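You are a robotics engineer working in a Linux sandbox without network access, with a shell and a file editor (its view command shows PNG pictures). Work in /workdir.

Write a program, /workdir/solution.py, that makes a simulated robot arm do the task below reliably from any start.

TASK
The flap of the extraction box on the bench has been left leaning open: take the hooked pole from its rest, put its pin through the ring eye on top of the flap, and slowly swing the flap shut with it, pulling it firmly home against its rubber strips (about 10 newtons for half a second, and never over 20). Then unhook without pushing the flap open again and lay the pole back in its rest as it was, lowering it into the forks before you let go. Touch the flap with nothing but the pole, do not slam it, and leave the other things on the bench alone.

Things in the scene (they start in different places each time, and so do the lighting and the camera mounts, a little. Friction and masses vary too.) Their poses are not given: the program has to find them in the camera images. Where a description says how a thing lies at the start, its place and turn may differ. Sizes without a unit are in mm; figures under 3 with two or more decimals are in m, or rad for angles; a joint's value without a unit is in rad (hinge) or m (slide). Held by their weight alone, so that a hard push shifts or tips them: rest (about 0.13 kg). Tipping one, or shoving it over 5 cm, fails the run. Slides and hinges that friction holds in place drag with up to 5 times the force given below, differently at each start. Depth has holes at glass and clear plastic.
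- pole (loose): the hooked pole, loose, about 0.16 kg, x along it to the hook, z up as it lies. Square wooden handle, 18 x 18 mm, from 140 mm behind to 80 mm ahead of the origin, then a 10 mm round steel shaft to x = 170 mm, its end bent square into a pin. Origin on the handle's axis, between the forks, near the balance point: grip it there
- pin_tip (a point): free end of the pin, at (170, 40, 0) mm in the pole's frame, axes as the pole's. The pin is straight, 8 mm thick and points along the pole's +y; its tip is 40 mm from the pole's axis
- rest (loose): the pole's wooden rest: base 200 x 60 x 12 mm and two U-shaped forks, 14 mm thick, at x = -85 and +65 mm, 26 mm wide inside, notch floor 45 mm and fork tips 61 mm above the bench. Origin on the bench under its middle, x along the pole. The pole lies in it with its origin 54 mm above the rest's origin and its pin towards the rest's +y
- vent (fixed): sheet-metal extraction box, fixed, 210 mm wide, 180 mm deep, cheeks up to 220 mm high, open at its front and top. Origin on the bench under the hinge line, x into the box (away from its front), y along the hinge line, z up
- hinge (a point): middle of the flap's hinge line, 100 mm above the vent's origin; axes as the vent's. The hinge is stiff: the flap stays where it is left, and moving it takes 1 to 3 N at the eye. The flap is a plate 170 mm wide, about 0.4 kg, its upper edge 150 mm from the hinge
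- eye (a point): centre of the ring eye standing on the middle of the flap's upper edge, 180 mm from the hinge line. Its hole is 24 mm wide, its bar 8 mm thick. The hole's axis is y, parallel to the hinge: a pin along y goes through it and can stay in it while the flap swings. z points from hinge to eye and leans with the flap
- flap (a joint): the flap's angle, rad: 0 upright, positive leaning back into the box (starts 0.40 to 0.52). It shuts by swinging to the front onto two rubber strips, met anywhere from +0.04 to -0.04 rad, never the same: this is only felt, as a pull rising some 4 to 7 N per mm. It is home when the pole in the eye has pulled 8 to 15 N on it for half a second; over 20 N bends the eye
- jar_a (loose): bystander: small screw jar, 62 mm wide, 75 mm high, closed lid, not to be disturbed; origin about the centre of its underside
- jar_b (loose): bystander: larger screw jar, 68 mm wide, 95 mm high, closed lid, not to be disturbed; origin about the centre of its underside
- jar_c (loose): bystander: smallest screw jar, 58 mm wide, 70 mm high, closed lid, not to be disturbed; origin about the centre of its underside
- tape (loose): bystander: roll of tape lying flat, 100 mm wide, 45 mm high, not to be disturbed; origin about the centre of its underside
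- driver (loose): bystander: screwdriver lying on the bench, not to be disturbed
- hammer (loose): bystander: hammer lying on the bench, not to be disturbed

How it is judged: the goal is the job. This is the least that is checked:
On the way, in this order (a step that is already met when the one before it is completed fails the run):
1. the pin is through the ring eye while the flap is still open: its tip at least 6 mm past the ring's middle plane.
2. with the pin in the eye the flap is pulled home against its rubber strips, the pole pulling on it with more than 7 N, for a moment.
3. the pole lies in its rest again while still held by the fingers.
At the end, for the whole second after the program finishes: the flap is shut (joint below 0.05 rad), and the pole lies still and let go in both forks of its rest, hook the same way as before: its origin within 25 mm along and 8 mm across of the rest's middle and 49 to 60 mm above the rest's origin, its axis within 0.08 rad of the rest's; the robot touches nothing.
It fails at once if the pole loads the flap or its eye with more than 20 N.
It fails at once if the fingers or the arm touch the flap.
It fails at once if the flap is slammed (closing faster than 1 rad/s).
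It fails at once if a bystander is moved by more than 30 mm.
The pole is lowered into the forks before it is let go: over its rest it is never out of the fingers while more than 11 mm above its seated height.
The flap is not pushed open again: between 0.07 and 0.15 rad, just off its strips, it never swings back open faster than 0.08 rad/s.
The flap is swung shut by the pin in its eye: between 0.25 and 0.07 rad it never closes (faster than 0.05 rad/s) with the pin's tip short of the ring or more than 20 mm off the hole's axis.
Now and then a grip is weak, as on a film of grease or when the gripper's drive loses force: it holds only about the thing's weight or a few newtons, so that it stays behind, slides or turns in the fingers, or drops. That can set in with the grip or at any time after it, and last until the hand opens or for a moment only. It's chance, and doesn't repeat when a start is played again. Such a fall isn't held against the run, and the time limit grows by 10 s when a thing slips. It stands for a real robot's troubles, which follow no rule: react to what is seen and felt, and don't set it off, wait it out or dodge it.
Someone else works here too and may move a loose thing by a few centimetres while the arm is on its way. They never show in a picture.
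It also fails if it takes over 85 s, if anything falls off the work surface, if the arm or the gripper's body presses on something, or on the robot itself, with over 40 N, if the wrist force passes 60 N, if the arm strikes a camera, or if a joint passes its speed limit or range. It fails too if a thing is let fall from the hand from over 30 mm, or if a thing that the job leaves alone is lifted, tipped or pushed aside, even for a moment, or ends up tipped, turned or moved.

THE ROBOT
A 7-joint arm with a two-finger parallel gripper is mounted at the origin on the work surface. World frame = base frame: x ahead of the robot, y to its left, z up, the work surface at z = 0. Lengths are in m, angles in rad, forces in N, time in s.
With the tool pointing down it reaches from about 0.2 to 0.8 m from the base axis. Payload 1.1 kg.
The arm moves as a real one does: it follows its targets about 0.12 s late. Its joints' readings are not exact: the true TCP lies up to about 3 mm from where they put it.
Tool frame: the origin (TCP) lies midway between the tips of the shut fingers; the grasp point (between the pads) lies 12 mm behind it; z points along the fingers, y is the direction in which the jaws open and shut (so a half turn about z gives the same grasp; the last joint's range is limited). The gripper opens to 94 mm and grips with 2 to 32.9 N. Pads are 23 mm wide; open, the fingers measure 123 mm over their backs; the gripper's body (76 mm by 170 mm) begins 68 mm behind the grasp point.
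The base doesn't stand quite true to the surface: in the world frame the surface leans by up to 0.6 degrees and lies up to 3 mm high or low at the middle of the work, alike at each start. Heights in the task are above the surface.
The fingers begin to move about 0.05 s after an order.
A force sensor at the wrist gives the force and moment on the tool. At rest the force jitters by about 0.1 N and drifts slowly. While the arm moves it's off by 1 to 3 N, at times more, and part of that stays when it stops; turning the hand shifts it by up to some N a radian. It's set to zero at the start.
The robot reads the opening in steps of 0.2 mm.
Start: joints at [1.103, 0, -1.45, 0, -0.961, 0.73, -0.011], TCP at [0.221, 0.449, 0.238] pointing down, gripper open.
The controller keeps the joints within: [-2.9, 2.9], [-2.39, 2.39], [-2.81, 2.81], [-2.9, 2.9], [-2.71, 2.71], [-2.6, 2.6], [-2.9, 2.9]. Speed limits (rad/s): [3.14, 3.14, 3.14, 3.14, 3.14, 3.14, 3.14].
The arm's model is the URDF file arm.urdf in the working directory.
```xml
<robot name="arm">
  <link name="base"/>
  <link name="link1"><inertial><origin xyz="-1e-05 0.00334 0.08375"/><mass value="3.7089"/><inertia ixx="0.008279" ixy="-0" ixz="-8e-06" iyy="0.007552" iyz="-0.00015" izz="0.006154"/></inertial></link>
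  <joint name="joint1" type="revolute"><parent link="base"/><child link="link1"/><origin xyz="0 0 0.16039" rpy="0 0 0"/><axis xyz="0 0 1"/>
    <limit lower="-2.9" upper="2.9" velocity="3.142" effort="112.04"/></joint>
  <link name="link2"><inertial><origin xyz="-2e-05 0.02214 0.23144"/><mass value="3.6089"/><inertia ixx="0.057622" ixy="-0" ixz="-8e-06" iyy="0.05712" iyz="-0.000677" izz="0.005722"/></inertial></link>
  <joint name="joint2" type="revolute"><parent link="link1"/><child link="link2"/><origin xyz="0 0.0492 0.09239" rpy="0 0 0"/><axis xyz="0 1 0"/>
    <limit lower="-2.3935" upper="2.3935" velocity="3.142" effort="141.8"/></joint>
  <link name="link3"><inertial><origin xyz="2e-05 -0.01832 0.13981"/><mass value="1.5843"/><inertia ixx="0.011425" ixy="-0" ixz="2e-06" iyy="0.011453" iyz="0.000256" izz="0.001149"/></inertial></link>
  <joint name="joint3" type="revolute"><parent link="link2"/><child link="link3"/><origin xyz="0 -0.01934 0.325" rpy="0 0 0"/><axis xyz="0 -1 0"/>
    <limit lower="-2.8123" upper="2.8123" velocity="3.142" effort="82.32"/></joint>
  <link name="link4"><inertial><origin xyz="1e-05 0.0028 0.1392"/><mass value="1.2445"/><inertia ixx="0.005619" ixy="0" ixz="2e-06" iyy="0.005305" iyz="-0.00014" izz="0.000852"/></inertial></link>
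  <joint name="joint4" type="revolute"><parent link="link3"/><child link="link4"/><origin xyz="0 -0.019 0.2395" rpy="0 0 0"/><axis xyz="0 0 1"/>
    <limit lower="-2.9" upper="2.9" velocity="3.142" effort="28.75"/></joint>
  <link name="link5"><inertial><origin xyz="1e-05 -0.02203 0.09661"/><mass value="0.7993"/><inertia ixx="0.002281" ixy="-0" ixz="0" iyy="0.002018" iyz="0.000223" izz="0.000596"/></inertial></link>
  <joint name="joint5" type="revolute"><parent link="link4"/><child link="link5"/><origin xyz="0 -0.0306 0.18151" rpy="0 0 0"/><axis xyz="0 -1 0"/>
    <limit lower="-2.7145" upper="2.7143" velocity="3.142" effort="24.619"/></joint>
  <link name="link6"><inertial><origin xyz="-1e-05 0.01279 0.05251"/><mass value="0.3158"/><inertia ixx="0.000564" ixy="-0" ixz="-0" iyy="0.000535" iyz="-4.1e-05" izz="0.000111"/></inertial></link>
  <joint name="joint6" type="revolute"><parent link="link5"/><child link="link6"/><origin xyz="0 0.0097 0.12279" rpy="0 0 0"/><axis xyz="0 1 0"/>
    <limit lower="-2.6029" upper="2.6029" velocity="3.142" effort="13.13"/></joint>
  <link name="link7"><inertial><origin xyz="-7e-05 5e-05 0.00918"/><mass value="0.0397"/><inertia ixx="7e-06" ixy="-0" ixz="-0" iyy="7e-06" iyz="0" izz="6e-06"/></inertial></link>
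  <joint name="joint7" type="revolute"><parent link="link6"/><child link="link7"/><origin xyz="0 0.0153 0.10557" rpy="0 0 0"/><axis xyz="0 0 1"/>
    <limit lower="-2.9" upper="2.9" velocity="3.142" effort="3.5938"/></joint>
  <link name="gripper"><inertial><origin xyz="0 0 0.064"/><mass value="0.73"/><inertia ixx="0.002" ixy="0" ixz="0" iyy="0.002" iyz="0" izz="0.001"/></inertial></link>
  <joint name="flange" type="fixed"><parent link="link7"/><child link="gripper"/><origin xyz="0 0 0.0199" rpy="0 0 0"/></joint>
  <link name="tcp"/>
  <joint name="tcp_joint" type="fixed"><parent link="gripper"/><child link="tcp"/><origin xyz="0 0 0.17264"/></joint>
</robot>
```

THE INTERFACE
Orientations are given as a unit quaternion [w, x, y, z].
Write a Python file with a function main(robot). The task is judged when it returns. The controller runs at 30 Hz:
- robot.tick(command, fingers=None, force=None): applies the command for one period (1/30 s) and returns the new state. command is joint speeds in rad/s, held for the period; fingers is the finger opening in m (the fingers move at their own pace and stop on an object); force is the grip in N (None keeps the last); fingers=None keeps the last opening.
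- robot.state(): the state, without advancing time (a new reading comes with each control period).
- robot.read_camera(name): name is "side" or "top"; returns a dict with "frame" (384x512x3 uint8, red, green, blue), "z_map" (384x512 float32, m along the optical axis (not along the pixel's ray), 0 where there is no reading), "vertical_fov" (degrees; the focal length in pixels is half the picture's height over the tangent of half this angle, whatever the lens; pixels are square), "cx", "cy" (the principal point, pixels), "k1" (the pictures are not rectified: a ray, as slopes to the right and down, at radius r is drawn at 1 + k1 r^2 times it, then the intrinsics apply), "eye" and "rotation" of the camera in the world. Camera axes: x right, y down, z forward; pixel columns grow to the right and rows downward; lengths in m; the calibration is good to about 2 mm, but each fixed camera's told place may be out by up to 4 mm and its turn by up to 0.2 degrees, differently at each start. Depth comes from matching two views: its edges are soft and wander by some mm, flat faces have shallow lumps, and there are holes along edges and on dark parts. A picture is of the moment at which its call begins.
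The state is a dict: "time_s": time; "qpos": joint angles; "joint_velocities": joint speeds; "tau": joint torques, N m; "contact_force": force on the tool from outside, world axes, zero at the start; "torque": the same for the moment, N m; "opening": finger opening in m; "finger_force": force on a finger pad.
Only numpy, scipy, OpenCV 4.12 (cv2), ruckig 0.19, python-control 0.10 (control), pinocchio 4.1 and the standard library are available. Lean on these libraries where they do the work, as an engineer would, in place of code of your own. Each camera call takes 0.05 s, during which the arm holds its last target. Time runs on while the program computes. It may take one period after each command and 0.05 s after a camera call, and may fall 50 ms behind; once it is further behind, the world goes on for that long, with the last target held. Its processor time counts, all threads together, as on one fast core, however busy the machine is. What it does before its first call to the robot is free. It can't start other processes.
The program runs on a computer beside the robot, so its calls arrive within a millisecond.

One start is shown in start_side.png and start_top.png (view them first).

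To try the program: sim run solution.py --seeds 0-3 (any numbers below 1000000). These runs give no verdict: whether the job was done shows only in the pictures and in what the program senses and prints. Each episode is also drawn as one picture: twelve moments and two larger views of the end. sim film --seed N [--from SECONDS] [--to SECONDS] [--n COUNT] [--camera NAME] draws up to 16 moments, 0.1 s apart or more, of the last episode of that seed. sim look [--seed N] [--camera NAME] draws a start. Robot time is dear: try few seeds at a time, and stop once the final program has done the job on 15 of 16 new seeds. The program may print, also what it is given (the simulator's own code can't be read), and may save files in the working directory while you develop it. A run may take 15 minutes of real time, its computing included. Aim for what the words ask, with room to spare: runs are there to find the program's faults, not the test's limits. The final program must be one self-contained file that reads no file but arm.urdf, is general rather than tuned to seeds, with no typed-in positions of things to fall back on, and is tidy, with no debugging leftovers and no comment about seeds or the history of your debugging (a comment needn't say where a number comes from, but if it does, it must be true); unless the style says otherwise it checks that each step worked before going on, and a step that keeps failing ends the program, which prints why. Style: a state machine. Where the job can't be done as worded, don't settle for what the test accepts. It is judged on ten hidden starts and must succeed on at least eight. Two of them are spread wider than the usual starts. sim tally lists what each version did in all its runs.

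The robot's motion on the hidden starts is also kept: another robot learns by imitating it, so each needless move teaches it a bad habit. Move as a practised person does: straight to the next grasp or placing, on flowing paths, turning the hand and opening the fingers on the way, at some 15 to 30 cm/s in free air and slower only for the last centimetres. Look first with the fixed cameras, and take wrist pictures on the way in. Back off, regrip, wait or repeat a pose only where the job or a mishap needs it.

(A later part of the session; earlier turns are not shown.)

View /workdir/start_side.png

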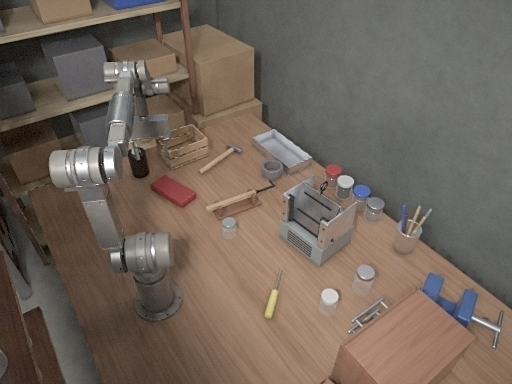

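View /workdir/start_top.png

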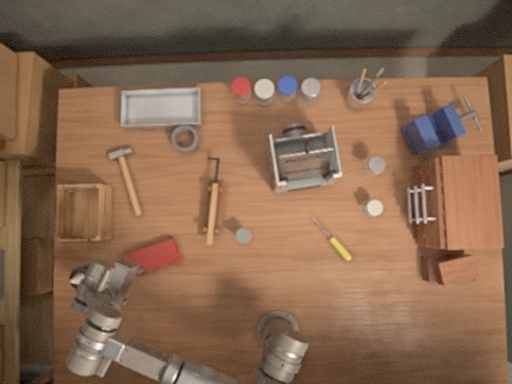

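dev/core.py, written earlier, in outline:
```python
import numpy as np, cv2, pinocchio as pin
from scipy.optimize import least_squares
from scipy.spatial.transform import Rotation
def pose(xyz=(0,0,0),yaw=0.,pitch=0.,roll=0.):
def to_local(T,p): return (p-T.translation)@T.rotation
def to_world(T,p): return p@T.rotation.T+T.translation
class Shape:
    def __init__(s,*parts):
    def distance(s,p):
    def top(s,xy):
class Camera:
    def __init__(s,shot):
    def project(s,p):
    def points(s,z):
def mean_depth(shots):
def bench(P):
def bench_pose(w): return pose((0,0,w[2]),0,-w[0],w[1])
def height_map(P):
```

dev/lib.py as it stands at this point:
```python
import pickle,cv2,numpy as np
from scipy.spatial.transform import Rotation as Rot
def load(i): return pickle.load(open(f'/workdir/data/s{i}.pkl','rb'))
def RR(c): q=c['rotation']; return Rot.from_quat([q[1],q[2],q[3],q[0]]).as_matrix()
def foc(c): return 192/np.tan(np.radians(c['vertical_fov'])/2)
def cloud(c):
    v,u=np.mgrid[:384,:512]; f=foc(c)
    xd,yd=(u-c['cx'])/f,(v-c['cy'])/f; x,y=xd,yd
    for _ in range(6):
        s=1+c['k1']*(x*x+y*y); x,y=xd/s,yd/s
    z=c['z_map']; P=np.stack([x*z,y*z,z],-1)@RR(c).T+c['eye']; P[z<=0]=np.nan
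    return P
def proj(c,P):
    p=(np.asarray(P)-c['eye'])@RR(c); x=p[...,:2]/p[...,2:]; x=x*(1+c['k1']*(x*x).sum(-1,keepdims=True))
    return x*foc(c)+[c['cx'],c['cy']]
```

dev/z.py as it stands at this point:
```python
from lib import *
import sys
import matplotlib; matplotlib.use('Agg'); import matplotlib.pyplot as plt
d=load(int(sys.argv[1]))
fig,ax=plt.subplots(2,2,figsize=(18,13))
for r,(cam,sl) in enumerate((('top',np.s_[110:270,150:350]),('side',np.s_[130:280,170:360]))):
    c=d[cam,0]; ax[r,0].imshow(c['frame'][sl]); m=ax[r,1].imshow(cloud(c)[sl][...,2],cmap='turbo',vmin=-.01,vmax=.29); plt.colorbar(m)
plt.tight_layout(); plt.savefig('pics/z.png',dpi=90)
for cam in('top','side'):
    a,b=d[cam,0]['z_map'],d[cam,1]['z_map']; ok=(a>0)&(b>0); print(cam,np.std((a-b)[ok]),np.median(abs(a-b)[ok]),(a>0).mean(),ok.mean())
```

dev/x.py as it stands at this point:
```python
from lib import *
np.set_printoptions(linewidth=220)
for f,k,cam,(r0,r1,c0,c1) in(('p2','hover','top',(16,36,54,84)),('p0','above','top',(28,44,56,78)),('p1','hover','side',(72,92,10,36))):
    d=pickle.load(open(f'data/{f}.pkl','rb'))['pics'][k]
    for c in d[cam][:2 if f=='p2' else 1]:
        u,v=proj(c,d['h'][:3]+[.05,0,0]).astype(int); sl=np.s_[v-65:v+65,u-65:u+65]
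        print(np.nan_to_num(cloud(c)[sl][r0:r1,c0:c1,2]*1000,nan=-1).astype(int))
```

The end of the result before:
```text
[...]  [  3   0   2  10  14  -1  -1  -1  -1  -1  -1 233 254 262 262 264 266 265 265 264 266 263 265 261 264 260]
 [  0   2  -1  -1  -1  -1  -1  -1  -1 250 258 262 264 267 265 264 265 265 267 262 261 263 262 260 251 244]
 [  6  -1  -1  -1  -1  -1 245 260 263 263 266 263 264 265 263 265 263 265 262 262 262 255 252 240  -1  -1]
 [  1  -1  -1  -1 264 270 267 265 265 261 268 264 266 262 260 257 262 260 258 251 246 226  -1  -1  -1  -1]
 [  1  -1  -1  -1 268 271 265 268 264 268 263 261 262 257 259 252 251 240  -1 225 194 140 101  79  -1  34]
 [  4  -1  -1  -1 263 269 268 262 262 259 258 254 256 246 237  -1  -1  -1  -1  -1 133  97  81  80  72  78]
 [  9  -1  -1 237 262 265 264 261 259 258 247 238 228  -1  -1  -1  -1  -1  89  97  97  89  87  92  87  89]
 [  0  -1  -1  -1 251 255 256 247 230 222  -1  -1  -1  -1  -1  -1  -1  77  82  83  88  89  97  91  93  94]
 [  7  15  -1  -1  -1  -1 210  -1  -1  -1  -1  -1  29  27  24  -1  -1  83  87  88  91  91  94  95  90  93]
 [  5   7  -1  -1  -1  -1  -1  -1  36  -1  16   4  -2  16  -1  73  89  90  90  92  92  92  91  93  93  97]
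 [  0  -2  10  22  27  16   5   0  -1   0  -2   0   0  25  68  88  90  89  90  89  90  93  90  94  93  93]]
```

```bash
cd /workdir; cat > dev/rend.py <<'E'
from core import *
from scipy.special import expit
def draw(shape,T,cam,rays,z):
    C=T.actInv(cam.T); d=(C.rotation@rays.T).astype('f4')[:,None,:]; d=d+np.float32(1e-9)
    o=(C.translation-shape.centre).T.astype('f4')[:,:,None]; h=shape.half.T.astype('f4')[:,:,None]; r=shape.round.astype('f4')[:,None]
    a,b=[1,2,0],[2,0,1]; ad=np.abs(d)
    out=((np.abs(o[a]*d[b]-o[b]*d[a])-h[a]*ad[b]-h[b]*ad[a])/np.sqrt(d[a]**2+d[b]**2)).max(0)-r
    H=h+.75*r
    t=(-o/d-H/ad).max(0); t=((np.clip(o+t*d,-H,H)-o)*d).sum(0)/(d*d).sum(0)
    al=expit(-out*np.float32(cam.f/.36)/t)
    for k in range(len(t)): z=z+al[k]*np.minimum(t[k]-z,0)
    return z,out.min(0)
E
cat > dev/cal.py <<'E'
from lib import load
from rend import *
import time,pickle
import matplotlib; matplotlib.use('Agg'); import matplotlib.pyplot as plt
names='px0 px1 pw ph cx0 cx1 cin cout ch qx1 qy bx0 bx1 bh dx1 dw dh f0 f1 fw ftop ring'.split()
D0=np.array([-35,145,105,92,-26,140,95,104,220,-4,70,131,139,140,195,35,92,-4,4,85,150,180.])
def shapes(D):
    px0,px1,pw,ph,cx0,cx1,cin,cout,ch,qx1,qy,bx0,bx1,bh,dx1,dw,dh,f0,f1,fw,ftop,ring=D
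    return Shape((px1-30,dx1,-dw,dw,20,dh,15),(px0,px1,-pw,pw,0,ph,0),(bx0,bx1,-cin,cin,ph,bh,0),(cx0,cx1,cin,cout,ph,ch,0)),Shape((f0,f1,-fw,fw,0,ftop,0)),Shape((cx0,qx1,qy,cout,ph,ch,0),(cx0,qx1,-cout,-qy,ph,ch,0),(cx0,cx1,-cout,-cin,ph,ch,0))
SEG=Shape((-8,8,-4,4,12,20,4))
def rend(p,D,c,rays,bg,S=None):
    A,F,Bq=S or shapes(D); T=pose(p[:3],p[3]); Tf=T*pose((0,0,.1),0,p[4])
    z,o1=draw(A,T,c,rays,bg); z,o2=draw(F,Tf,c,rays,z); z,o3=draw(Bq,T,c,rays,z)
    E=Tf*pose((0,0,D[-1]*MM)); near=np.linalg.norm(rays[:,:2]-(lambda e:e[:2]/e[2])(to_local(c.T,E.translation)),axis=1)<.035
    for k in range(8): z[near]=draw(SEG,E*pose(pitch=k*np.pi/4),c,rays[near],z[near])[0]
    return z,np.minimum(np.minimum(o1,o2),o3)
views=[]
for i in range(16):
    d=load(i); C={}
    for n in('top','side'):
        c=Camera(d[n,0]); z=mean_depth([d[n,k] for k in range(3)]); c.T=bench_pose(bench(c.points(z))).inverse()*c.T
        if n=='top': v=search(height_map(c.points(z)),VENT_OUT,np.arange(-.7,.71,.1),.25)
        p=np.array([v[1],v[2],0,v[3],.46]); rays=c.rays.reshape(-1,3); bg=-c.T.translation[2]/(rays@c.T.rotation[2])
        u=c.project(np.array([v[1]+.06,v[2],.12])); m=(np.hypot(*(np.indices(z.shape)-u[::-1,None,None]))<65).ravel()
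        zz,o=rend(p,D0,c,rays[m],bg[m]); idx=np.flatnonzero(m)[(o<.03)|(zz<bg[m]-.01)]; idx=idx[z.ravel()[idx]>0]
        views.append([p,c,rays[idx],bg[idx],z.ravel()[idx],idx,n])
D=D0.copy()
def fitp(D):
    S=shapes(D)
    for V in views:
        for fs in(.01,.004): V[0]=least_squares(lambda p:rend(p+V[0],D,*V[1:4],S)[0]-V[4],np.zeros(5),loss='cauchy',f_scale=fs,x_scale=[1,1,1,6,6],jac=lambda p:np.array([(rend(p+V[0]+e,D,*V[1:4],S)[0]-rend(p+V[0]-e,D,*V[1:4],S)[0])/2/e.max() for e in np.diag([5e-4]*3+[3e-3]*2)]).T,max_nfev=8).x+V[0]
fitp(D)
for it in range(14):
    Hs=np.zeros((len(D),)*2); g=np.zeros(len(D)); S=shapes(D); Ss=[shapes(D+e) for e in np.eye(len(D))*.5]; keep=[];cost=0
    for V in views:
        z=rend(V[0],D,*V[1:4],S)[0]; r=z-V[4]
        Jd=np.array([(rend(V[0],D+e,*V[1:4],s)[0]-z)/.5 for e,s in zip(np.eye(len(D))*.5,Ss)]).T
        Jp=np.array([(rend(V[0]+e,D,*V[1:4],S)[0]-z)/e.max() for e in np.diag([5e-4]*3+[3e-3]*2)]).T
        sig=.003+.0012*np.linalg.norm(Jp[:,:2],axis=1); w=1/sig/np.sqrt(1+(r/sig/2)**2); Jd*=w[:,None]; Jp*=w[:,None]; r=r*w; cost+=(r*r).mean()
        Pi=np.linalg.pinv(Jp); A=Jd-Jp@(Pi@Jd); Hs+=A.T@A; g+=A.T@r; keep.append((Pi@r,Pi@Jd))
    pr=np.eye(len(D))*1.; pr[-1,-1]=pr[-2,-2]=1e6
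    dD=-np.linalg.solve(Hs+pr,g); D+=dD
    for V,(a,b) in zip(views,keep): V[0]=V[0]-a-b@dD
print(cost/32,dict(zip(names,np.round(D,1).tolist())))
for a,b in zip(views[::2],views[1::2]): print(np.round(a[0]*1000,1),np.round((b[0]-a[0])*1000,1))
fig,ax=plt.subplots(2,4,figsize=(22,11))
for a,V in zip(ax.T.ravel(),views):
    im=np.full(384*512,np.nan); im[V[5]]=rend(V[0],D,*V[1:4])[0]-V[4]; im=im.reshape(384,512); y,x=np.nonzero(~np.isnan(im)); a.imshow(im[y.min():y.max(),x.min():x.max()],cmap='coolwarm',vmin=-.02,vmax=.02)
plt.tight_layout(); plt.savefig('pics/z.png',dpi=80)
E
time OMP_NUM_THREADS=1 python3 dev/cal.py
python3 -c "
import pickle,numpy as np
for f in 'p0','p1','p2':
  L=pickle.load(open(f'data/{f}.pkl','rb'))['log']
  g=lambda t,k,s:np.mean([l[k] for l in L if l['tag']==t][s],0)
  print(g('at','contact_force',np.s_[-8:])-g('above','contact_force',np.s_[-8:]),g('at','torque',np.s_[-8:])-g('above','torque',np.s_[-8:]))
"
```

View /workdir/pics/z.png

```text
0.6041014113629009 {'px0': -30.2, 'px1': 149.1, 'pw': 105.9, 'ph': 94.1, 'cx0': -22.9, 'cx1': 141.9, 'cin': 95.9, 'cout': 103.6, 'ch': 217.9, 'qx1': 1.9, 'qy': 68.8, 'bx0': 134.7, 'bx1': 143.1, 'bh': 138.8, 'dx1': 203.6, 'dw': 38.8, 'dh': 94.7, 'f0': -1.3, 'f1': 12.3, 'fw': 85.1, 'ftop': 150.0, 'ring': 180.0}
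[ 513.4  -36.9   -3.1 -238.4  469.1] [ 0.4  1.3  2.1 -6.2  0.2]
[602.9 -58.3  -3.  233.1 466.3] [ 1.6 -3.9  2.2 -6.8  4. ]
[ 586.5 -155.7   -3.3 -209.5  505.2] [ 1.6 -1.3  2.6  6.9  6. ]
[582.6 -62.9  -3.1  45.5 492.4] [ 6.6  6.8  2.3 -7.   1.3]
[ 495.1  -62.7   -2.5 -211.4  440.5] [ 4.5 -0.4  1.  -1.4 -4. ]
[ 605.5   40.6   -2.6 -115.4  413.8] [ 1.1  2.5  2.  10.2 -0.2]
[549.4 -40.4  -3.4 -60.4 490.3] [-0.6  2.8  2.   0.7 -9.4]
[551.1 -17.3  -2.9 146.1 417.9] [ 2.  -0.5  1.5  1.5 -2.1]
[ 570.5 -101.1   -3.  -136.3  497.9] [-2.5  3.   1.9 -0.6 10.7]
[543.5 -48.3  -2.4 144.4 412.1] [-7.3  4.5  1.2  2.7 -6.5]
[ 490.2 -191.1   -1.6 -232.3  517.7] [6.5 3.3 0.6 2.1 4.3]
[ 561.9  -83.    -2.5 -164.4  515.5] [ 1.8 -0.3  1.9  7.9  0.3]
[ 581.4 -208.8   -1.9 -174.5  453.3] [2.7 2.9 0.3 4.7 7.2]
[ 511.8 -165.7   -2.5  183.5  459.5] [-0.3 -1.4  0.8  3.4 -6.7]
[ 541.1   -5.1   -3.7 -118.8  514.5] [-6.8 -4.6  2.2  8.3  4.7]
[ 608.1  -49.3   -2.8 -224.2  461.9] [ 1.6  1.1  2.2 -8.3  4.1]
[ 0.19920929  0.10407114 -1.6173071 ] [-0.00207941  0.16372965 -0.00150378]
[-0.25776135 -0.0308729  -1.7358472 ] [-0.0418207   0.14403789  0.00222934]
[-0.24404617 -0.00327522 -1.79636194] [-0.01409632  0.12985184 -0.00131631]

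real	0m40.658s
user	0m39.208s
sys	0m0.568s
```

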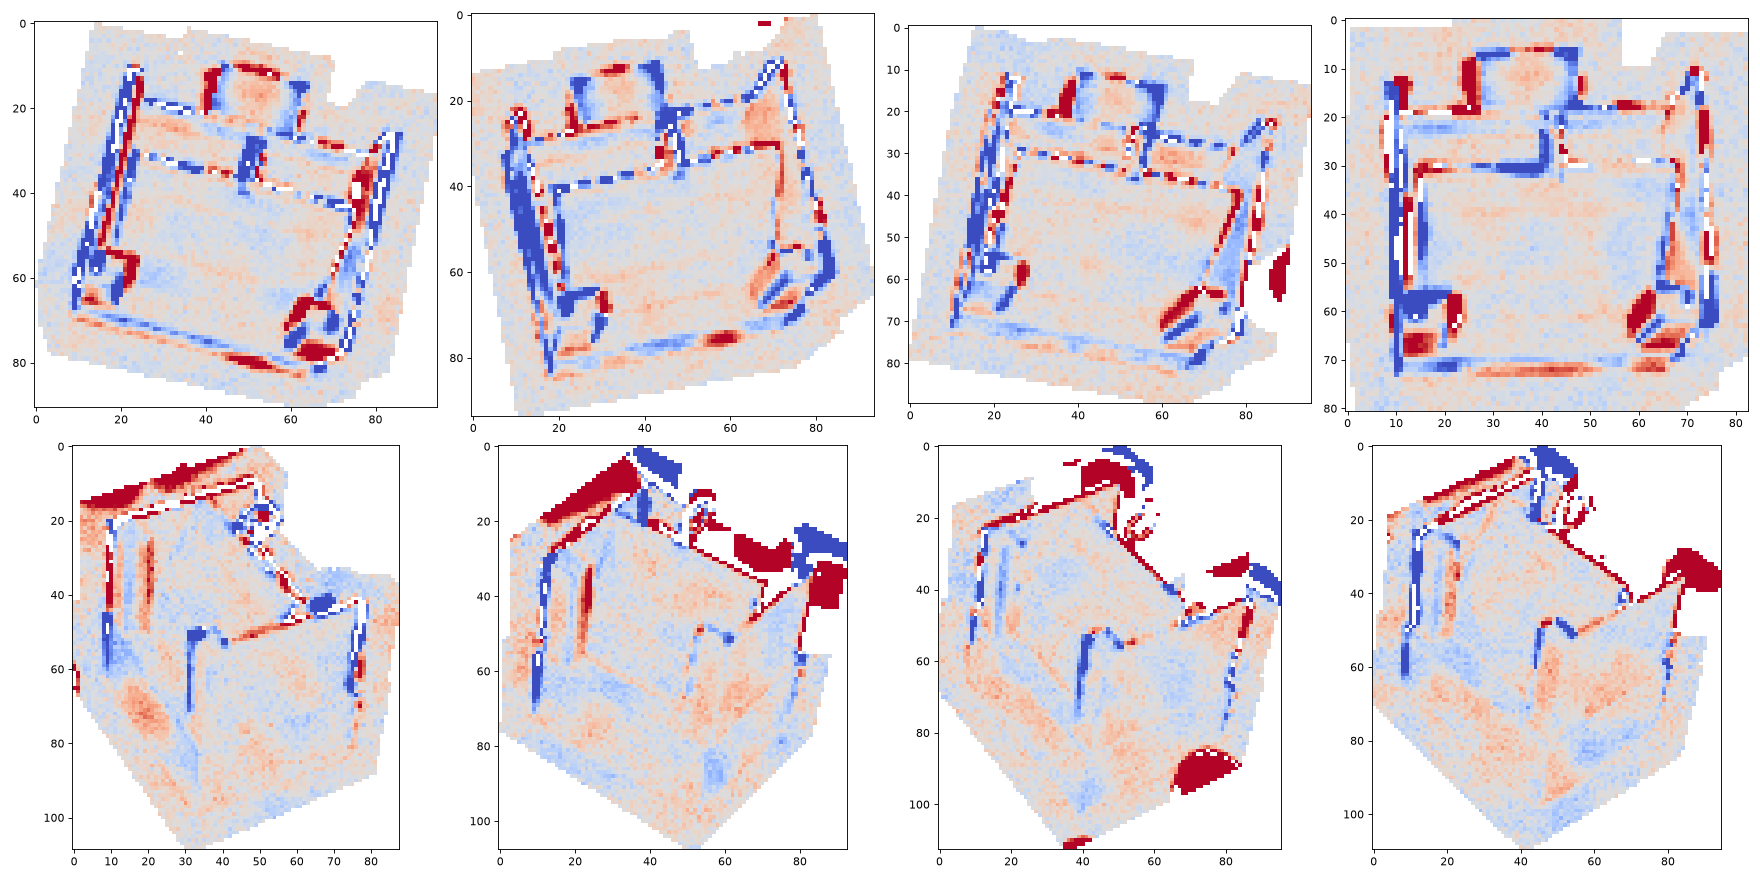

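```bash
cd /workdir; python3 - <<'E'
s=open('dev/cal.py').read()
s=s.replace("    for k in range(8): z[near]","    for k in range(0): z[near]")
s=s.replace("Pi=np.linalg.pinv(Jp);","Jp=np.vstack([Jp,[0,0,3e4,0,0]]); Jd=np.vstack([Jd,np.zeros(len(D))]); r=np.r_[r,3e4*V[0][2]]; Pi=np.linalg.pinv(Jp);")
s=s.replace("pr[-1,-1]=pr[-2,-2]=1e6","pr[-1,-1]=pr[0,0]=1e9")
s=s[:s.index('fig,ax')]+'''
fig,ax=plt.subplots(1,3,figsize=(21,7)); acc=0; pts=[]
g=np.mgrid[-30:30.1:.5,140:210.1:.5]; G=np.dstack([g[0],0*g[0],g[1]])*MM
for i,V in enumerate(views):
    p,c=V[:2]; Tf=pose(p[:3],p[3])*pose((0,0,.1),0,p[4]); d=load(i//2)
    if V[6]=='side':
        u=c.project(to_world(Tf,G)).astype('f4'); im=cv2.remap(np.mean([d['side',k]['frame'].mean(2) for k in range(3)],0).astype('f4'),u[...,0],u[...,1],cv2.INTER_CUBIC); acc=acc+np.log(im+5)
        rr=lambda cx,cz:np.exp(-(np.hypot(g[0]-cx,g[1]-cz)-16)**2/18)*(g[1]>cz-10)
        print(min(((im*rr(a,b)).sum()/rr(a,b).sum(),a,b) for a in range(-8,9) for b in range(172,189))[1:],end=' ')
    else:
        for k in range(3):
            L=to_local(Tf,c.points(d['top',k]['z_map']))*1000; pts.append(L[(abs(L[:,1])<15)&(abs(L[:,0])<30)&(L[:,2]>120)])
ax[0].imshow(acc.T,origin='lower',extent=(-30,30,140,210),cmap='gray'); L=np.vstack(pts); m=abs(L[:,1])<2.5;ax[1].plot(L[m,0],L[m,2],'.k',ms=3); ax[2].plot(L[:,1],L[:,2],'.k',ms=2)
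for a in ax[:2]:
    for r in(12,20): a.add_patch(plt.Circle((0,180),r,fill=False,color='r'))
for a in ax: a.grid(); a.set_aspect(1)
plt.tight_layout(); plt.savefig('pics/z.png',dpi=80)
'''
open('dev/cal2.py','w').write(s)
E
OMP_NUM_THREADS=1 python3 dev/cal2.py
```

View /workdir/pics/z.png

```text
0.6339705984190028 {'px0': -35.0, 'px1': 144.4, 'pw': 105.9, 'ph': 92.2, 'cx0': -27.6, 'cx1': 137.3, 'cin': 95.9, 'cout': 103.5, 'ch': 216.6, 'qx1': -2.9, 'qy': 68.8, 'bx0': 129.9, 'bx1': 138.3, 'bh': 136.5, 'dx1': 199.0, 'dw': 38.9, 'dh': 92.1, 'f0': -4.6, 'f1': 7.1, 'fw': 85.2, 'ftop': 147.5, 'ring': 180.0}
[ 5.180e+02 -3.780e+01 -1.000e-01 -2.379e+02  4.738e+02] [ 0.5  1.1  0.2 -7.8 -7.8]
[ 6.074e+02 -5.720e+01 -1.000e-01  2.333e+02  4.703e+02] [ 1.6 -4.   0.1 -7.1 -4.6]
[ 5.911e+02 -1.566e+02 -1.000e-01 -2.097e+02  5.107e+02] [ 1.6 -1.3  0.2  7.3 -1.5]
[ 5.872e+02 -6.250e+01 -1.000e-01  4.590e+01  4.978e+02] [ 6.6  6.6  0.2 -7.1 -6.1]
[ 499.6  -63.9   -0.  -211.3  443.3] [  4.7  -0.2   0.1  -2.9 -11.1]
[ 610.2   40.2   -0.  -115.6  415.4] [ 1.2  2.4  0.1  8.7 -6.5]
[ 5.540e+02 -4.050e+01 -1.000e-01 -6.030e+01  4.957e+02] [ -0.5   2.6   0.2   0.9 -18.7]
[ 5.556e+02 -1.640e+01 -1.000e-01  1.461e+02  4.207e+02] [ 2.  -0.9  0.1  1.8 -7.6]
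[ 5.752e+02 -1.016e+02 -1.000e-01 -1.364e+02  5.026e+02] [-2.6  2.8  0.1 -0.3  7. ]
[548.  -47.4  -0.  144.2 414.5] [ -7.2   4.3   0.1   3.4 -14. ]
[ 494.9 -192.1    0.  -232.3  519.3] [6.4 3.2 0.  2.7 1.5]
[ 566.6  -83.8   -0.  -164.7  519.6] [ 1.7 -0.3  0.1  8.1 -3.8]
[ 586.  -209.4    0.  -174.5  454.9] [ 2.5  2.6 -0.   4.9  7.8]
[ 516.5 -164.8   -0.   183.3  462.2] [ -0.4  -1.6   0.    3.6 -10.6]
[ 5.457e+02 -5.400e+00 -1.000e-01 -1.179e+02  5.222e+02] [-6.9 -4.9  0.2  7.4  0.5]
[ 6.127e+02 -5.030e+01 -1.000e-01 -2.242e+02  4.649e+02] [ 1.5  0.9  0.1 -8.6 -2.5]
(-3, 176) (3, 174) (0, 174) (-1, 174) (-2, 174) (-3, 177) (1, 174) (-1, 176) (-4, 174) (0, 176) (-2, 176) (-2, 173) (-2, 174) (-1, 174) (-2, 176) (-4, 177) 
/workdir/dev/cal2.py:52: RuntimeWarning: invalid value encountered in log
  u=c.project(to_world(Tf,G)).astype('f4'); im=cv2.remap(np.mean([d['side',k]['frame'].mean(2) for k in range(3)],0).astype('f4'),u[...,0],u[...,1],cv2.INTER_CUBIC); acc=acc+np.log(im+5)
```

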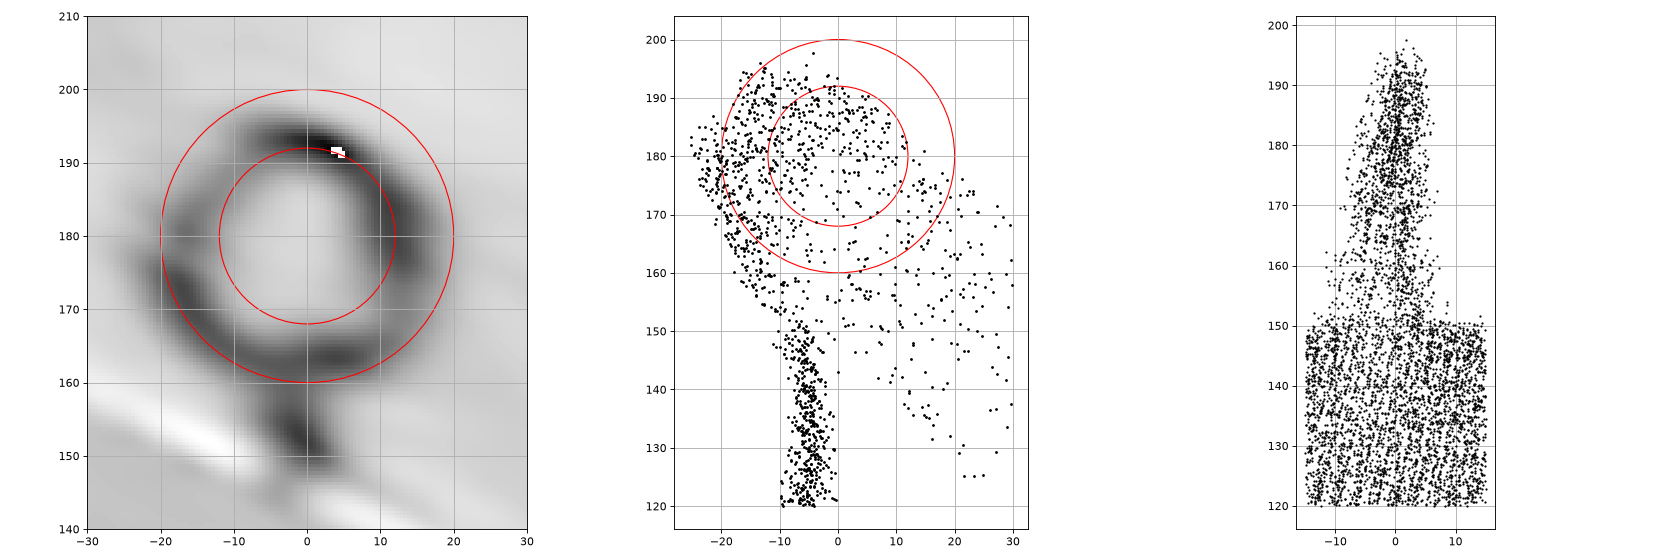

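```bash
cd /workdir; cat > dev/h.py <<'E'
from core import *
import pickle
import matplotlib; matplotlib.use('Agg'); import matplotlib.pyplot as plt
A=[]
for f in range(3):
    d=pickle.load(open(f'data/p{f}.pkl','rb'))['pics']
    for k in('above','hover','out','end'):
        h=d[k]['h']
        for n in('top','side'):
            c=Camera(d[k][n][0]); z=d[k][n][0]['z_map'].copy(); z[cv2.morphologyEx(z,cv2.MORPH_GRADIENT,np.ones((3,3)))>.03]=0; P=c.points(z); P=P[P[:,2]>h[2]-.015]; L=to_local(pose(h[:3],*h[3:]),P)*1000
            A.append(L[(abs(L[:,0])<110)&(abs(L[:,1])<130)&(L[:,2]<260)])
L=np.vstack(A); fig,ax=plt.subplots(1,3,figsize=(20,8))
for a,(i,j),m in zip(ax,((0,2),(1,2),(0,1)),(L[:,2]<300,L[:,2]<300,(L[:,2]>55)&(L[:,2]<160))): a.plot(L[m,i],L[m,j],',k'); a.set_aspect(1); a.grid()
plt.tight_layout(); plt.savefig('pics/z.png',dpi=80)
E
python3 dev/h.py
```

View /workdir/pics/z.png

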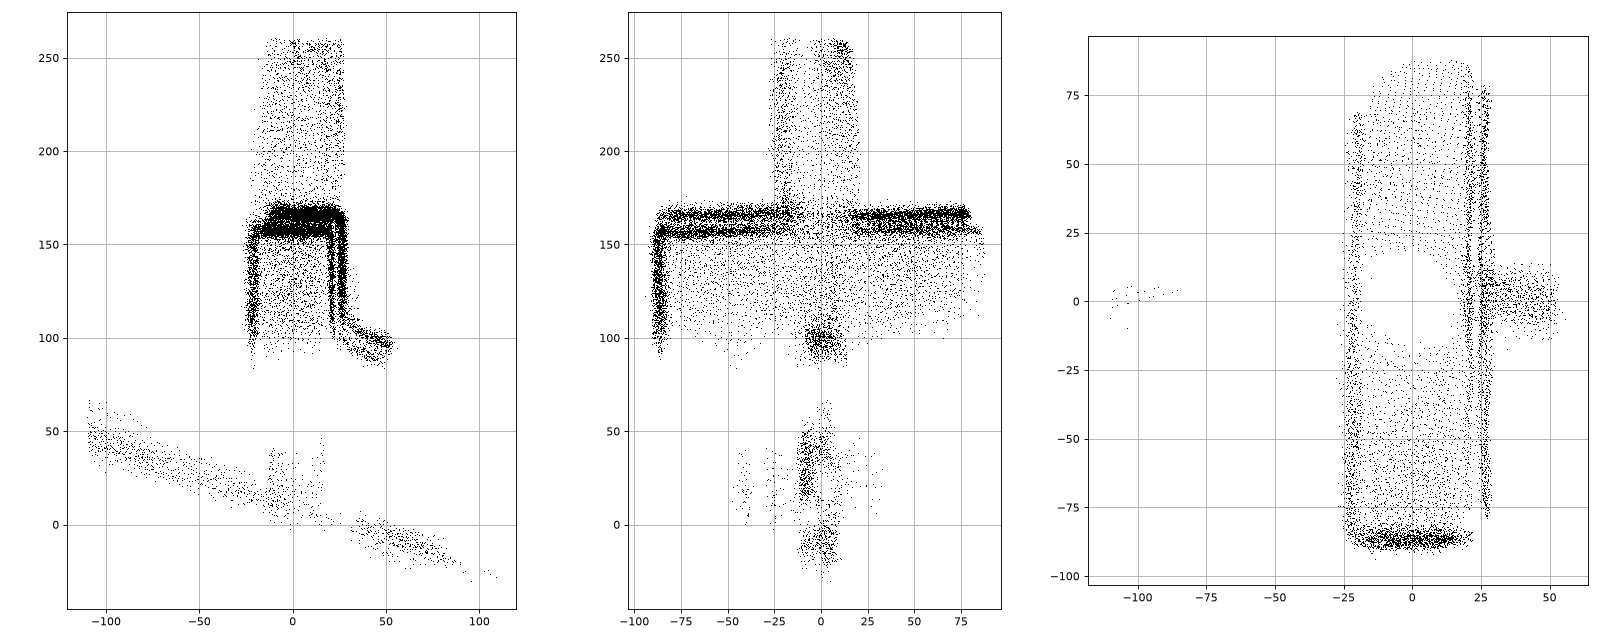

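```bash
cd /workdir; cat > solution.py <<'E'
"""Shut the extraction box's flap with the hooked pole and lay the pole back in its rest.

Things are located by fitting rendered models to the two depth cameras. All poses are in the bench frame: the
world frame, levelled so that the bench is z = 0. The pole's pose in the hand is measured with the same cameras
as the eye and the rest, so that camera and arm errors cancel. Job, at the end, is the state machine.
"""
from collections import Counter

import cv2
import numpy as np
import pinocchio as pin
from scipy.optimize import approx_fprime, least_squares
from scipy.spatial.transform import Rotation
from scipy.special import expit

cv2.setNumThreads(1)

DT = 1 / 30
MM = 1e-3
UP = np.array([0., 0., 1.])

HINGE_HEIGHT = 0.100
EYE_RADIUS = 0.180              # hinge line to eye
EYE_PLAY = 0.008                # pin's free travel from the middle of the hole
PIN_ROOT = np.array([0.170, 0., 0.])    # where the pin leaves the shaft, in the pole's frame
SEAT_HEIGHT = 0.054             # pole's origin above the rest's
BESIDE_EYE = -0.064             # shaft's y in the vent's frame with the pin clear of the ring ...
IN_EYE = -0.019                 # ... and with the pin through it
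OVER_EYE = 0.045                # the hook crosses the ring this far above its centre

OPENING = 0.046
GRIP_FORCE = 32.0
HOME_PULL = 10.5
HOME_TIME = 0.8
SWING_SPEED = 0.045             # at the eye: 0.25 rad/s
FEEL_SPEED = 0.007
TRAVEL_SPEED = 0.17             # mean speed of a move in free air
TIME_LIMIT = 85.0


class Failed(Exception):
    """The job can't go on; the message says why."""


# ---------------------------------------------------------------------------------------------------- geometry

def pose(xyz=(0, 0, 0), yaw=0., pitch=0., roll=0.):
    return pin.SE3(pin.rpy.rpyToMatrix(float(roll), float(pitch), float(yaw)), np.array(xyz, float))


def from_vector(v):
    """Pose from (x, y, z, yaw, pitch, roll)."""
    return pose(v[:3], *v[3:6])


def to_vector(T):
    return np.r_[T.translation, pin.rpy.matrixToRpy(T.rotation)[::-1]]


def shifted(T, offset):
    return pin.SE3(T.rotation, T.translation + offset)


def to_local(T, points):
    return (points - T.translation) @ T.rotation


def to_outer(T, points):
    return points @ T.rotation.T + T.translation


def line(start, end, count):
    return np.linspace(start, end, count) * MM


class Solid:
    """Rounded boxes (x0, x1, y0, y1, z0, z1, radius; mm; far ones first) and marks: points a camera should see."""

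    def __init__(self, boxes, marks=(), thin=True):
        boxes = np.array(boxes, float) * MM
        low, high, self.radius = boxes[:, 0:6:2], boxes[:, 1:6:2], boxes[:, 6]
        self.centre = (low + high) / 2
        self.half = (high - low) / 2 - self.radius[:, None]
        self.corners = np.stack(np.meshgrid(*np.c_[low.min(0), high.max(0)]), -1).reshape(-1, 3)
        self.marks = np.vstack(marks) if marks else None
        self.thin = thin

    def distance(self, points):
        q = np.abs(points[:, None] - self.centre) - self.half
        return (np.linalg.norm(np.maximum(q, 0), axis=2) + np.minimum(q.max(2), 0) - self.radius).min(1)

    def trace(self, T, camera, rays):
        """Per box and ray: how far outside the box's outline the ray passes, and the depth at which it does."""
        eye = T.actInv(camera.pose)
        d = (eye.rotation @ rays.T + 1e-9).astype('f4')[:, None]
        o = (eye.translation - self.centre).T.astype('f4')[..., None]
        h, r = self.half.T.astype('f4')[..., None], self.radius.astype('f4')[:, None]
        a, b, size = [1, 2, 0], [2, 0, 1], np.abs(d)
        gap = (np.abs(o[a] * d[b] - o[b] * d[a]) - h[a] * size[b] - h[b] * size[a]) / np.hypot(d[a], d[b])
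        h = h + 0.75 * r
        entry = (-o / d - h / size).max(0)
        depth = ((np.clip(o + entry * d, -h, h) - o) * d).sum(0) / (d * d).sum(0)
        return gap.max(0) - r, depth

    def draw(self, T, camera, rays, behind):
        """Depth along the rays with this solid in front of `behind`, its edges as soft as the camera's."""
        gap, depth = self.trace(T, camera, rays)
        cover = expit(-gap / depth * np.float32(camera.focal / 0.36))
        for share, z in zip(cover, depth):
            behind = behind + share * np.minimum(z - behind, 0)
        return behind


POLE = Solid([(166, 174, -4, 40, -4, 4, 4), (70, 175, -5, 5, -5, 5, 5), (-140, 80, -9, 9, -9, 9, 1)],
             [line((-135, 0, 5), (75, 0, 5), 15), line((90, 0, 1), (170, 0, 1), 7),
              line((170, 12, 0), (170, 34, 0), 4)])
REST = Solid([(-100, 100, -30, 30, 0, 12, 0)]
             + [(x - 7, x + 7, *side, 0) for x in (-85, 65)
                for side in ((13, 23, 12, 61), (-13, 13, 12, 45), (-23, -13, 12, 61))],
             [line((x, y, 58), (x, y, 52), 2) for x in (-85, 65) for y in (-20, -16, 16, 20)])
VENT = Solid([(115, 200, -39, 39, 20, 92, 15), (-33.5, 146, -105, 105, 0, 92, 0), (131, 140, -96, 96, 92, 137, 0),
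              (-26, 139, 96, 104, 92, 217, 0), (-26, -1.5, 69, 104, 92, 217, 0),
              (-26, -1.5, -104, -69, 92, 217, 0), (-26, 139, -104, -96, 92, 217, 0)],
             [line((-20, y, 214), (130, y, 214), 7) for y in (-100, 100)]
             + [line((x, -55, z), (x, 55, z), 4) for x, z in ((-22, 92), (20, 147), (52, 212))], thin=False)
FLAP = Solid([(-3, 8, -85, 85, 0, 148, 0)], [line((-3, -50, z), (-3, 50, z), 5) for z in (70, 105, 135)], thin=False)
HAND = Solid([(-24, 24, -87, 87, 75, 162, 0), (0, 54, -15, 15, 68, 100, 0), (-12, 12, -38, 38, -12, 75, 0)])


def flap_pose(vent, angle):
    return vent * pose((0, 0, HINGE_HEIGHT), pitch=angle)


def eye_point(angle):
    """The eye's centre in the vent's frame."""
    return np.array([EYE_RADIUS * np.sin(angle), 0, HINGE_HEIGHT + EYE_RADIUS * np.cos(angle)])


# ------------------------------------------------------------------------------------------------------ vision

class Camera:
    """A fixed camera. Its pose is in the bench frame; `bench` is the bench's pose in the world as it sees it."""

    def __init__(self, shot):
        depth = shot['z_map']
        self.focal = depth.shape[0] / 2 / np.tan(np.radians(shot['vertical_fov']) / 2)
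        self.principal, self.k1 = np.array([shot['cx'], shot['cy']]), shot['k1']
        self.last_pixel = np.array(depth.shape[::-1]) - 1
        drawn = (np.dstack(np.indices(depth.shape)[::-1]) - self.principal) / self.focal
        square = (drawn * drawn).sum(2, keepdims=True)
        scale = np.ones_like(square)
        for _ in range(4):
            scale = 1 + self.k1 * square / scale ** 2
        self.rays = np.dstack([drawn / scale, np.ones(depth.shape)])
        self.pose = pin.SE3(Rotation.from_quat(np.roll(shot['rotation'], -1)).as_matrix(), np.array(shot['eye']))
        self.bench = self.fit_bench(self.points(depth, depth > 0)[::5])
        self.pose = self.bench.actInv(self.pose)
        self.bench_depth = -self.pose.translation[2] / np.minimum(self.rays @ self.pose.rotation[2], -0.05)

    @staticmethod
    def fit_bench(points):
        reach = np.hypot(points[:, 0], points[:, 1])
        points = points[(points[:, 0] > 0.15) & (reach < 0.8) & (np.abs(points[:, 2]) < 0.025)]
        terms, level = np.c_[points[:, :2], np.ones(len(points))], np.ones(len(points), bool)
        for tolerance in (0.010, 0.007, 0.006, 0.006):
            plane = np.linalg.lstsq(terms[level], points[level, 2], rcond=None)[0]
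            level = np.abs(terms @ plane - points[:, 2]) < tolerance
        return pose((0, 0, plane[2]), pitch=-plane[0], roll=plane[1])

    def points(self, depth, mask):
        return to_outer(self.pose, self.rays[mask] * depth[mask, None])

    def project(self, points):
        """Nearest pixels (column, row), kept inside the picture, and depths of the points."""
        p = to_local(self.pose, points)
        slope = p[..., :2] / p[..., 2:]
        pixel = slope * (1 + self.k1 * (slope * slope).sum(-1, keepdims=True)) * self.focal + self.principal
        return np.clip(np.rint(pixel).astype(int), 0, self.last_pixel), p[..., 2]


class View:
    """One depth picture, with the hand's pose at its moment."""

    def __init__(self, camera, depth, hand):
        self.camera, self.depth, self.hand = camera, depth, hand
        block = np.ones((3, 3), 'u1')
        self.nearest = cv2.erode(np.where(depth > 0, depth, np.float32(9)), block)
        self.noise = 0.003 + 0.12 * np.maximum(cv2.dilate(depth, block) - self.nearest, 0)
        # The backdrop is the picture with thin things, and whatever lies flat on the bench, taken out.
        closed = cv2.morphologyEx(depth, cv2.MORPH_CLOSE, np.ones((13, 13), 'u1')) - 0.004
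        self.backdrop = np.where(np.abs(closed - camera.bench_depth) < 0.025, camera.bench_depth, closed)

    def points(self, low, high, mask=True):
        """What is seen within the arm's reach between two heights."""
        p = self.camera.points(self.depth, (self.depth > 0) & mask)
        return p[(p[:, 2] > low) & (p[:, 2] < high) & (p[:, 0] > 0.1) & (np.hypot(p[:, 0], p[:, 1]) < 0.9)]

    def thin(self):
        return self.backdrop - self.depth > 0.012


def votes(solid, views, rotations, origins):
    """For each candidate pose, the shares of the solid's marks that are seen and that are plainly absent."""
    marks = solid.marks @ rotations.swapaxes(-1, -2) + origins[..., None, :]
    seen = absent = 0
    for view in views:
        pixel, depth = view.camera.project(marks)
        at = pixel[..., 1], pixel[..., 0]
        nearest = view.nearest[at]
        hit = np.abs(nearest + 0.004 - depth) < 0.012
        if solid.thin:
            hit &= view.backdrop[at] - nearest > 0.011
        seen = seen + hit.mean(-1)
        absent = absent + ((nearest > depth + 0.010) & (nearest < 9)).mean(-1)
    return seen / len(views), absent / len(views)


def is_at(solid, views, T):
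    seen, absent = votes(solid, views, T.rotation, T.translation)
    return seen > 0.25 and absent < 0.2 * seen


def best_pose(solid, views, rotations, origins):
    """The best supported of the candidate poses; the two arrays broadcast against each other."""
    seen, absent = votes(solid, views, rotations, origins)
    best = np.unravel_index(np.argmax(seen - absent), seen.shape)
    return pin.SE3(np.broadcast_to(rotations, seen.shape + (3, 3))[best].copy(),
                   np.broadcast_to(origins, seen.shape + (3,))[best].copy())


def search_standing(solid, views, points, anchor, yaws):
    """Best level pose of a solid whose `anchor`, at a known height, lies over one of the points."""
    if not len(points):
        raise Failed('nothing is seen at the height where a thing of the job should be')
    cells = np.unique(np.rint(points[:, :2] / 0.007), axis=0) * 0.007
    rotations = Rotation.from_euler('z', yaws[:, None]).as_matrix()[:, None]
    origins = np.c_[cells, np.full(len(cells), anchor[2])] - rotations @ np.array([anchor[0], anchor[1], 0])
    return best_pose(solid, views, rotations, origins)


def refine(scene, views, spread, margin=0.012):
    """Fit `scene(step, view)`, a list of (solid, pose), to the views. Returns the step and the mean misfit.

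    `spread` is how far each element of the step may be expected to go; zero keeps it fixed."""
    spread = np.array(spread, float)
    free = spread > 0
    unit = np.where(np.arange(len(spread)) % 6 < 3, 0.001, 0.006)[free]
    samples = []
    for view in views:
        camera, things = view.camera, scene(0 * spread, view)
        bulky = not things[0][0].thin
        outline = camera.project(np.vstack([to_outer(T, solid.corners) for solid, T in things]))[0]
        (u0, v0), (u1, v1) = np.maximum(outline.min(0) - 5, 0), outline.max(0) + 6
        area = np.s_[v0:v1:1 + bulky, u0:u1:1 + bulky]
        rays, depth = camera.rays[area].reshape(-1, 3), view.depth[area].ravel()
        gap = np.vstack([solid.trace(T, camera, rays)[0] for solid, T in things]).min(0)
        use = (gap < margin) & (depth > 0)
        behind = camera.bench_depth if bulky else view.backdrop
        samples.append((view, rays[use], depth[use], behind[area].ravel()[use], view.noise[area].ravel()[use]))

    def step_of(x):
        step = 0 * spread
        step[free] = x * unit
        return step

    def misfit(x):
        errors = [x * unit / spread[free]]
        for view, rays, depth, drawn, noise in samples:
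            for solid, T in scene(step_of(x), view):
                drawn = solid.draw(T, view.camera, rays, drawn)
            errors.append((drawn - depth) / noise)
        return np.concatenate(errors)

    result = least_squares(misfit, np.zeros(len(unit)), lambda x: approx_fprime(x, misfit, 0.25), method='dogbox',
                           loss='soft_l1', x_scale=5., ftol=1e-3, max_nfev=8)
    return step_of(result.x), result.cost / len(result.fun)


def refine_pose(solid, views, T, spread, beside=()):
    """Fit one solid's pose; `beside` lists (solid, pose) of known things that lie close to it."""
    step, _ = refine(lambda s, view: [*beside, (solid, T * from_vector(s))], views, spread)
    return T * from_vector(step)
E
cat > dev/t2.py <<'E'
import sys; sys.path.insert(0,'/workdir')
from solution import *
from lib import load
import time,pickle
np.set_printoptions(suppress=True,precision=1,linewidth=200)
def start(shots):
    cams={n:Camera(shots[n][0]) for n in shots}
    V={n:[View(cams[n],s['z_map'],None) for s in shots[n]] for n in shots}
    t0=time.time(); top=V['top'][0]; both=[top,V['side'][0]]
    vent=search_standing(VENT,[top],top.points(.205,.22,top.backdrop-top.depth<.03),(.052,0,0),np.arange(-.8,.81,.1)); t1=time.time(); v0=vent
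    F={}
    for n in V:
        T,a=vent,.46
        for vs in(V[n][:1],V[n]):
            s,c=refine(lambda s,v:[(FLAP,flap_pose(T*from_vector(s),a+s[9])),(VENT,T*from_vector(s))],vs,[.02,.02,0,.1,0,0,0,0,0,.1]); T=T*from_vector(s); a+=s[9]
        F[n]=T,a
    t2=time.time()
    d=to_outer(F['side'][0],eye_point(F['side'][1]))-to_outer(F['top'][0],eye_point(F['top'][1])); d[2]=0
    cams['top'].pose=shifted(cams['top'].pose,d/2); cams['side'].pose=shifted(cams['side'].pose,-d/2)
    pole=search_standing(POLE,[top],top.points(.055,.07,top.thin()),(0,0,.054),np.arange(-.8,.81,.05)); t3=time.time()
    out=[]
    for n in V:
        T=pole*pose((0,0,-.054))
        for _ in range(2):
            s,c=refine(lambda s,v:[(REST,T*from_vector(s)),(POLE,T*from_vector(s)*pose((s[6],s[7],.054),s[9]))],V[n],[.02,.02,.003,.1,0,0,.01,.003,0,.02]); T=T*from_vector(s)
        out.append((to_vector(T)[:4]*1000,s[[6,7,9]]*1000))
    t4=time.time()
    print((to_vector(v0)-to_vector(F['top'][0]))[[0,1,3]]*1000,to_vector(F['top'][0])[[0,1,3]]*1000,round(F['top'][1],3),d*1000,'|',out[0][0],out[1][0]-out[0][0],out[0][1],out[1][1],np.array(votes(POLE,both,pole.rotation,pole.translation))*100,np.diff([t0,t1,t2,t3,t4])*1000)
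    return cams,shifted(F['top'][0],d/2),F['top'][1],T
if __name__=='__main__':
  for i in range(16):
    d=load(i); start({n:[d[n,k] for k in range(2)] for n in('top','side')})
E
OMP_NUM_THREADS=1 python3 dev/t2.py
```

```text
[-0.1 -0.9 34.9] [ 516.1  -37.8 -234.9] 0.478 [-0.9  1.2  0. ] | [439.4 321.1  -0.4 267.9] [-0.7  2.8 -0.5 15. ] [-8.7  0.5  0.8] [-10.2   0.1 -16.5] [90.4  9.6] [ 20.4  73.6  35.3 254.5]
[  1.5   4.9 -29.4] [605.6 -57.2 229.4] 0.478 [ 2.3 -4.5  0. ] | [410.1 195.3  -0.4 -23.4] [-1.6  0.9 -0.2 -9.2] [6.5 0.2 5.1] [ 9.4  0.1 28.4] [86.5 13.5] [ 17.6  90.2  28.2 232.7]
[ 3.5 -1.2  9.8] [ 589.5 -156.5 -209.8] 0.517 [ 2.3 -0.2  0. ] | [445.5 243.1  -0.9  34.6] [-3.4  1.3  1.1 14.2] [ 6.4 -0.1 -1. ] [  8.6   0.6 -14.2] [84.6  7.7] [ 18.2  81.5  32.5 222.8]
[-0.6  2.1 51.3] [585.9 -63.3  48.7] 0.499 [7.1 6.9 0. ] | [481.8 201.9  -0.9  49.6] [-1.1  3.7  0.  -6.8] [ 2.2  0.5 -9.1] [ 2.1 -0.6  3.1] [86.5 11.5] [ 16.7 104.4  26.9 220.7]
[-2.7  4.8  3.5] [ 497.7  -64.4 -203.5] 0.452 [3.4 0.2 0. ] | [466.8 216.   -0.4  24.5] [-0.2 -1.1  0.8 23.1] [ 2.7 -0.4 15.5] [  4.1   0.7 -13.9] [88.5  9.6] [ 18.5 108.3  24.2 237.9]
[-9.1 -0.  10.8] [ 608.4   40.2 -110.8] 0.422 [-0.3  3.1  0. ] | [435.  206.9  -0.8  33.8] [-2.  -1.3 -1.4 36.8] [12.5  1.4  9.4] [14.5  1.2 -8.5] [78.8 17.3] [ 14.9  71.4  27.1 237.7]
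[  4.9   3.6 -33.9] [552.4 -40.4 -66.1] 0.502 [-5.   3.1  0. ] | [ 515.   138.8    0.  -190.7] [ 4.4 -1.9 -1.8 -9.8] [11.9 -0.1 -1.4] [11.8  1.3 -6.1] [75.  0.] [ 14.9  73.8  32.9 293.4]
[ -3.9   4.1 -41. ] [554.1 -16.3 141. ] 0.425 [ 0.4 -1.5  0. ] | [ 504.2  208.6   -0.4 -100.5] [2.2 2.3 1.1 1.5] [-4.7  0.7  3.6] [-5.1  0.9 -5.9] [78.8  0. ] [ 13.2  67.7  27.  206.7]
[ 4.9  2.1 31.4] [ 573.4 -101.9 -131.4] 0.509 [-2.9  3.2  0. ] | [502.1 164.5   0.4 -58.7] [ 0.4 -1.2 -1.3 -8.4] [-1.5  0.4 -0.4] [-2.   1.7  3.6] [90.4  3.8] [ 15.1  78.6  28.9 227.5]
[ -2.9   0.4 -44. ] [546.2 -47.6 144. ] 0.421 [-11.1   3.7   0. ] | [ 377.8  252.8    0.  -196.2] [ 2.  -0.5 -0.6  4. ] [ 6.8 -0.1 -3.9] [5.3 1.  4.4] [94.2  3.8] [ 13.3  72.7  30.  250.2]
[ 1.6 -0.2 33.2] [ 493.4 -192.4 -233.2] 0.525 [5.8 3.9 0. ] | [415.4 154.4   0.2 164. ] [-0.1  1.1 -0.7 19.2] [-5.   0.5  2.7] [ -5.1  -0.3 -11. ] [82.7  7.7] [ 17.6  77.4  29.  240.7]
[  7.    2.7 -37.7] [ 565.1  -83.4 -162.3] 0.526 [0.6 0.5 0. ] | [ 382.8  267.    -0.8 -148.8] [ -2.1   1.5  -0.4 -16.2] [-5.1  0.4  7.4] [-4.4  0.9 30.8] [82.7 15.4] [ 18.1  74.   32.6 219.2]
[  1.4   2.9 -27.8] [ 584.7 -209.5 -172.2] 0.457 [3.6 2.9 0. ] | [387.7 246.9  -0.  117.6] [ 0.4  2.1 -0.4 10.9] [8.  0.7 2. ] [ 4.7  0.  -2.7] [94.2  3.8] [ 17.3  74.4  29.6 241.5]
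[-5.5  0.6 15.1] [ 514.5 -164.9  184.9] 0.469 [-3.1 -2.4  0. ] | [377.2 225.   -0.7 162.2] [ 0.9 -1.4 -0.1  5.9] [ 7.7 -0.6 -3.8] [ 6.8  1.3 -9.4] [86.5  5.8] [ 16.5  77.3  28.4 228.3]
[ 6.1 -3.2 16.2] [ 544.1   -5.6 -116.2] 0.528 [-8.3 -3.5  0. ] | [ 421.6  269.8   -0.6 -147.6] [ 1.7  0.9  0.8 -1.3] [-2.1 -0.5 -1.3] [-2.2 -0.5  2.8] [94.2  5.8] [ 15.9  91.1  32.9 218.7]
[ 2.7 -2.9 24.2] [ 611.4  -49.8 -224.2] 0.468 [2.3 0.3 0. ] | [406.8 191.2  -0.9 111.4] [-1.1  2.4  0.3 10.6] [10.8 -0.4  0.9] [ 11.1  -1.1 -20.9] [92.3  5.8] [ 15.9  80.9  39.6 292. ]
```

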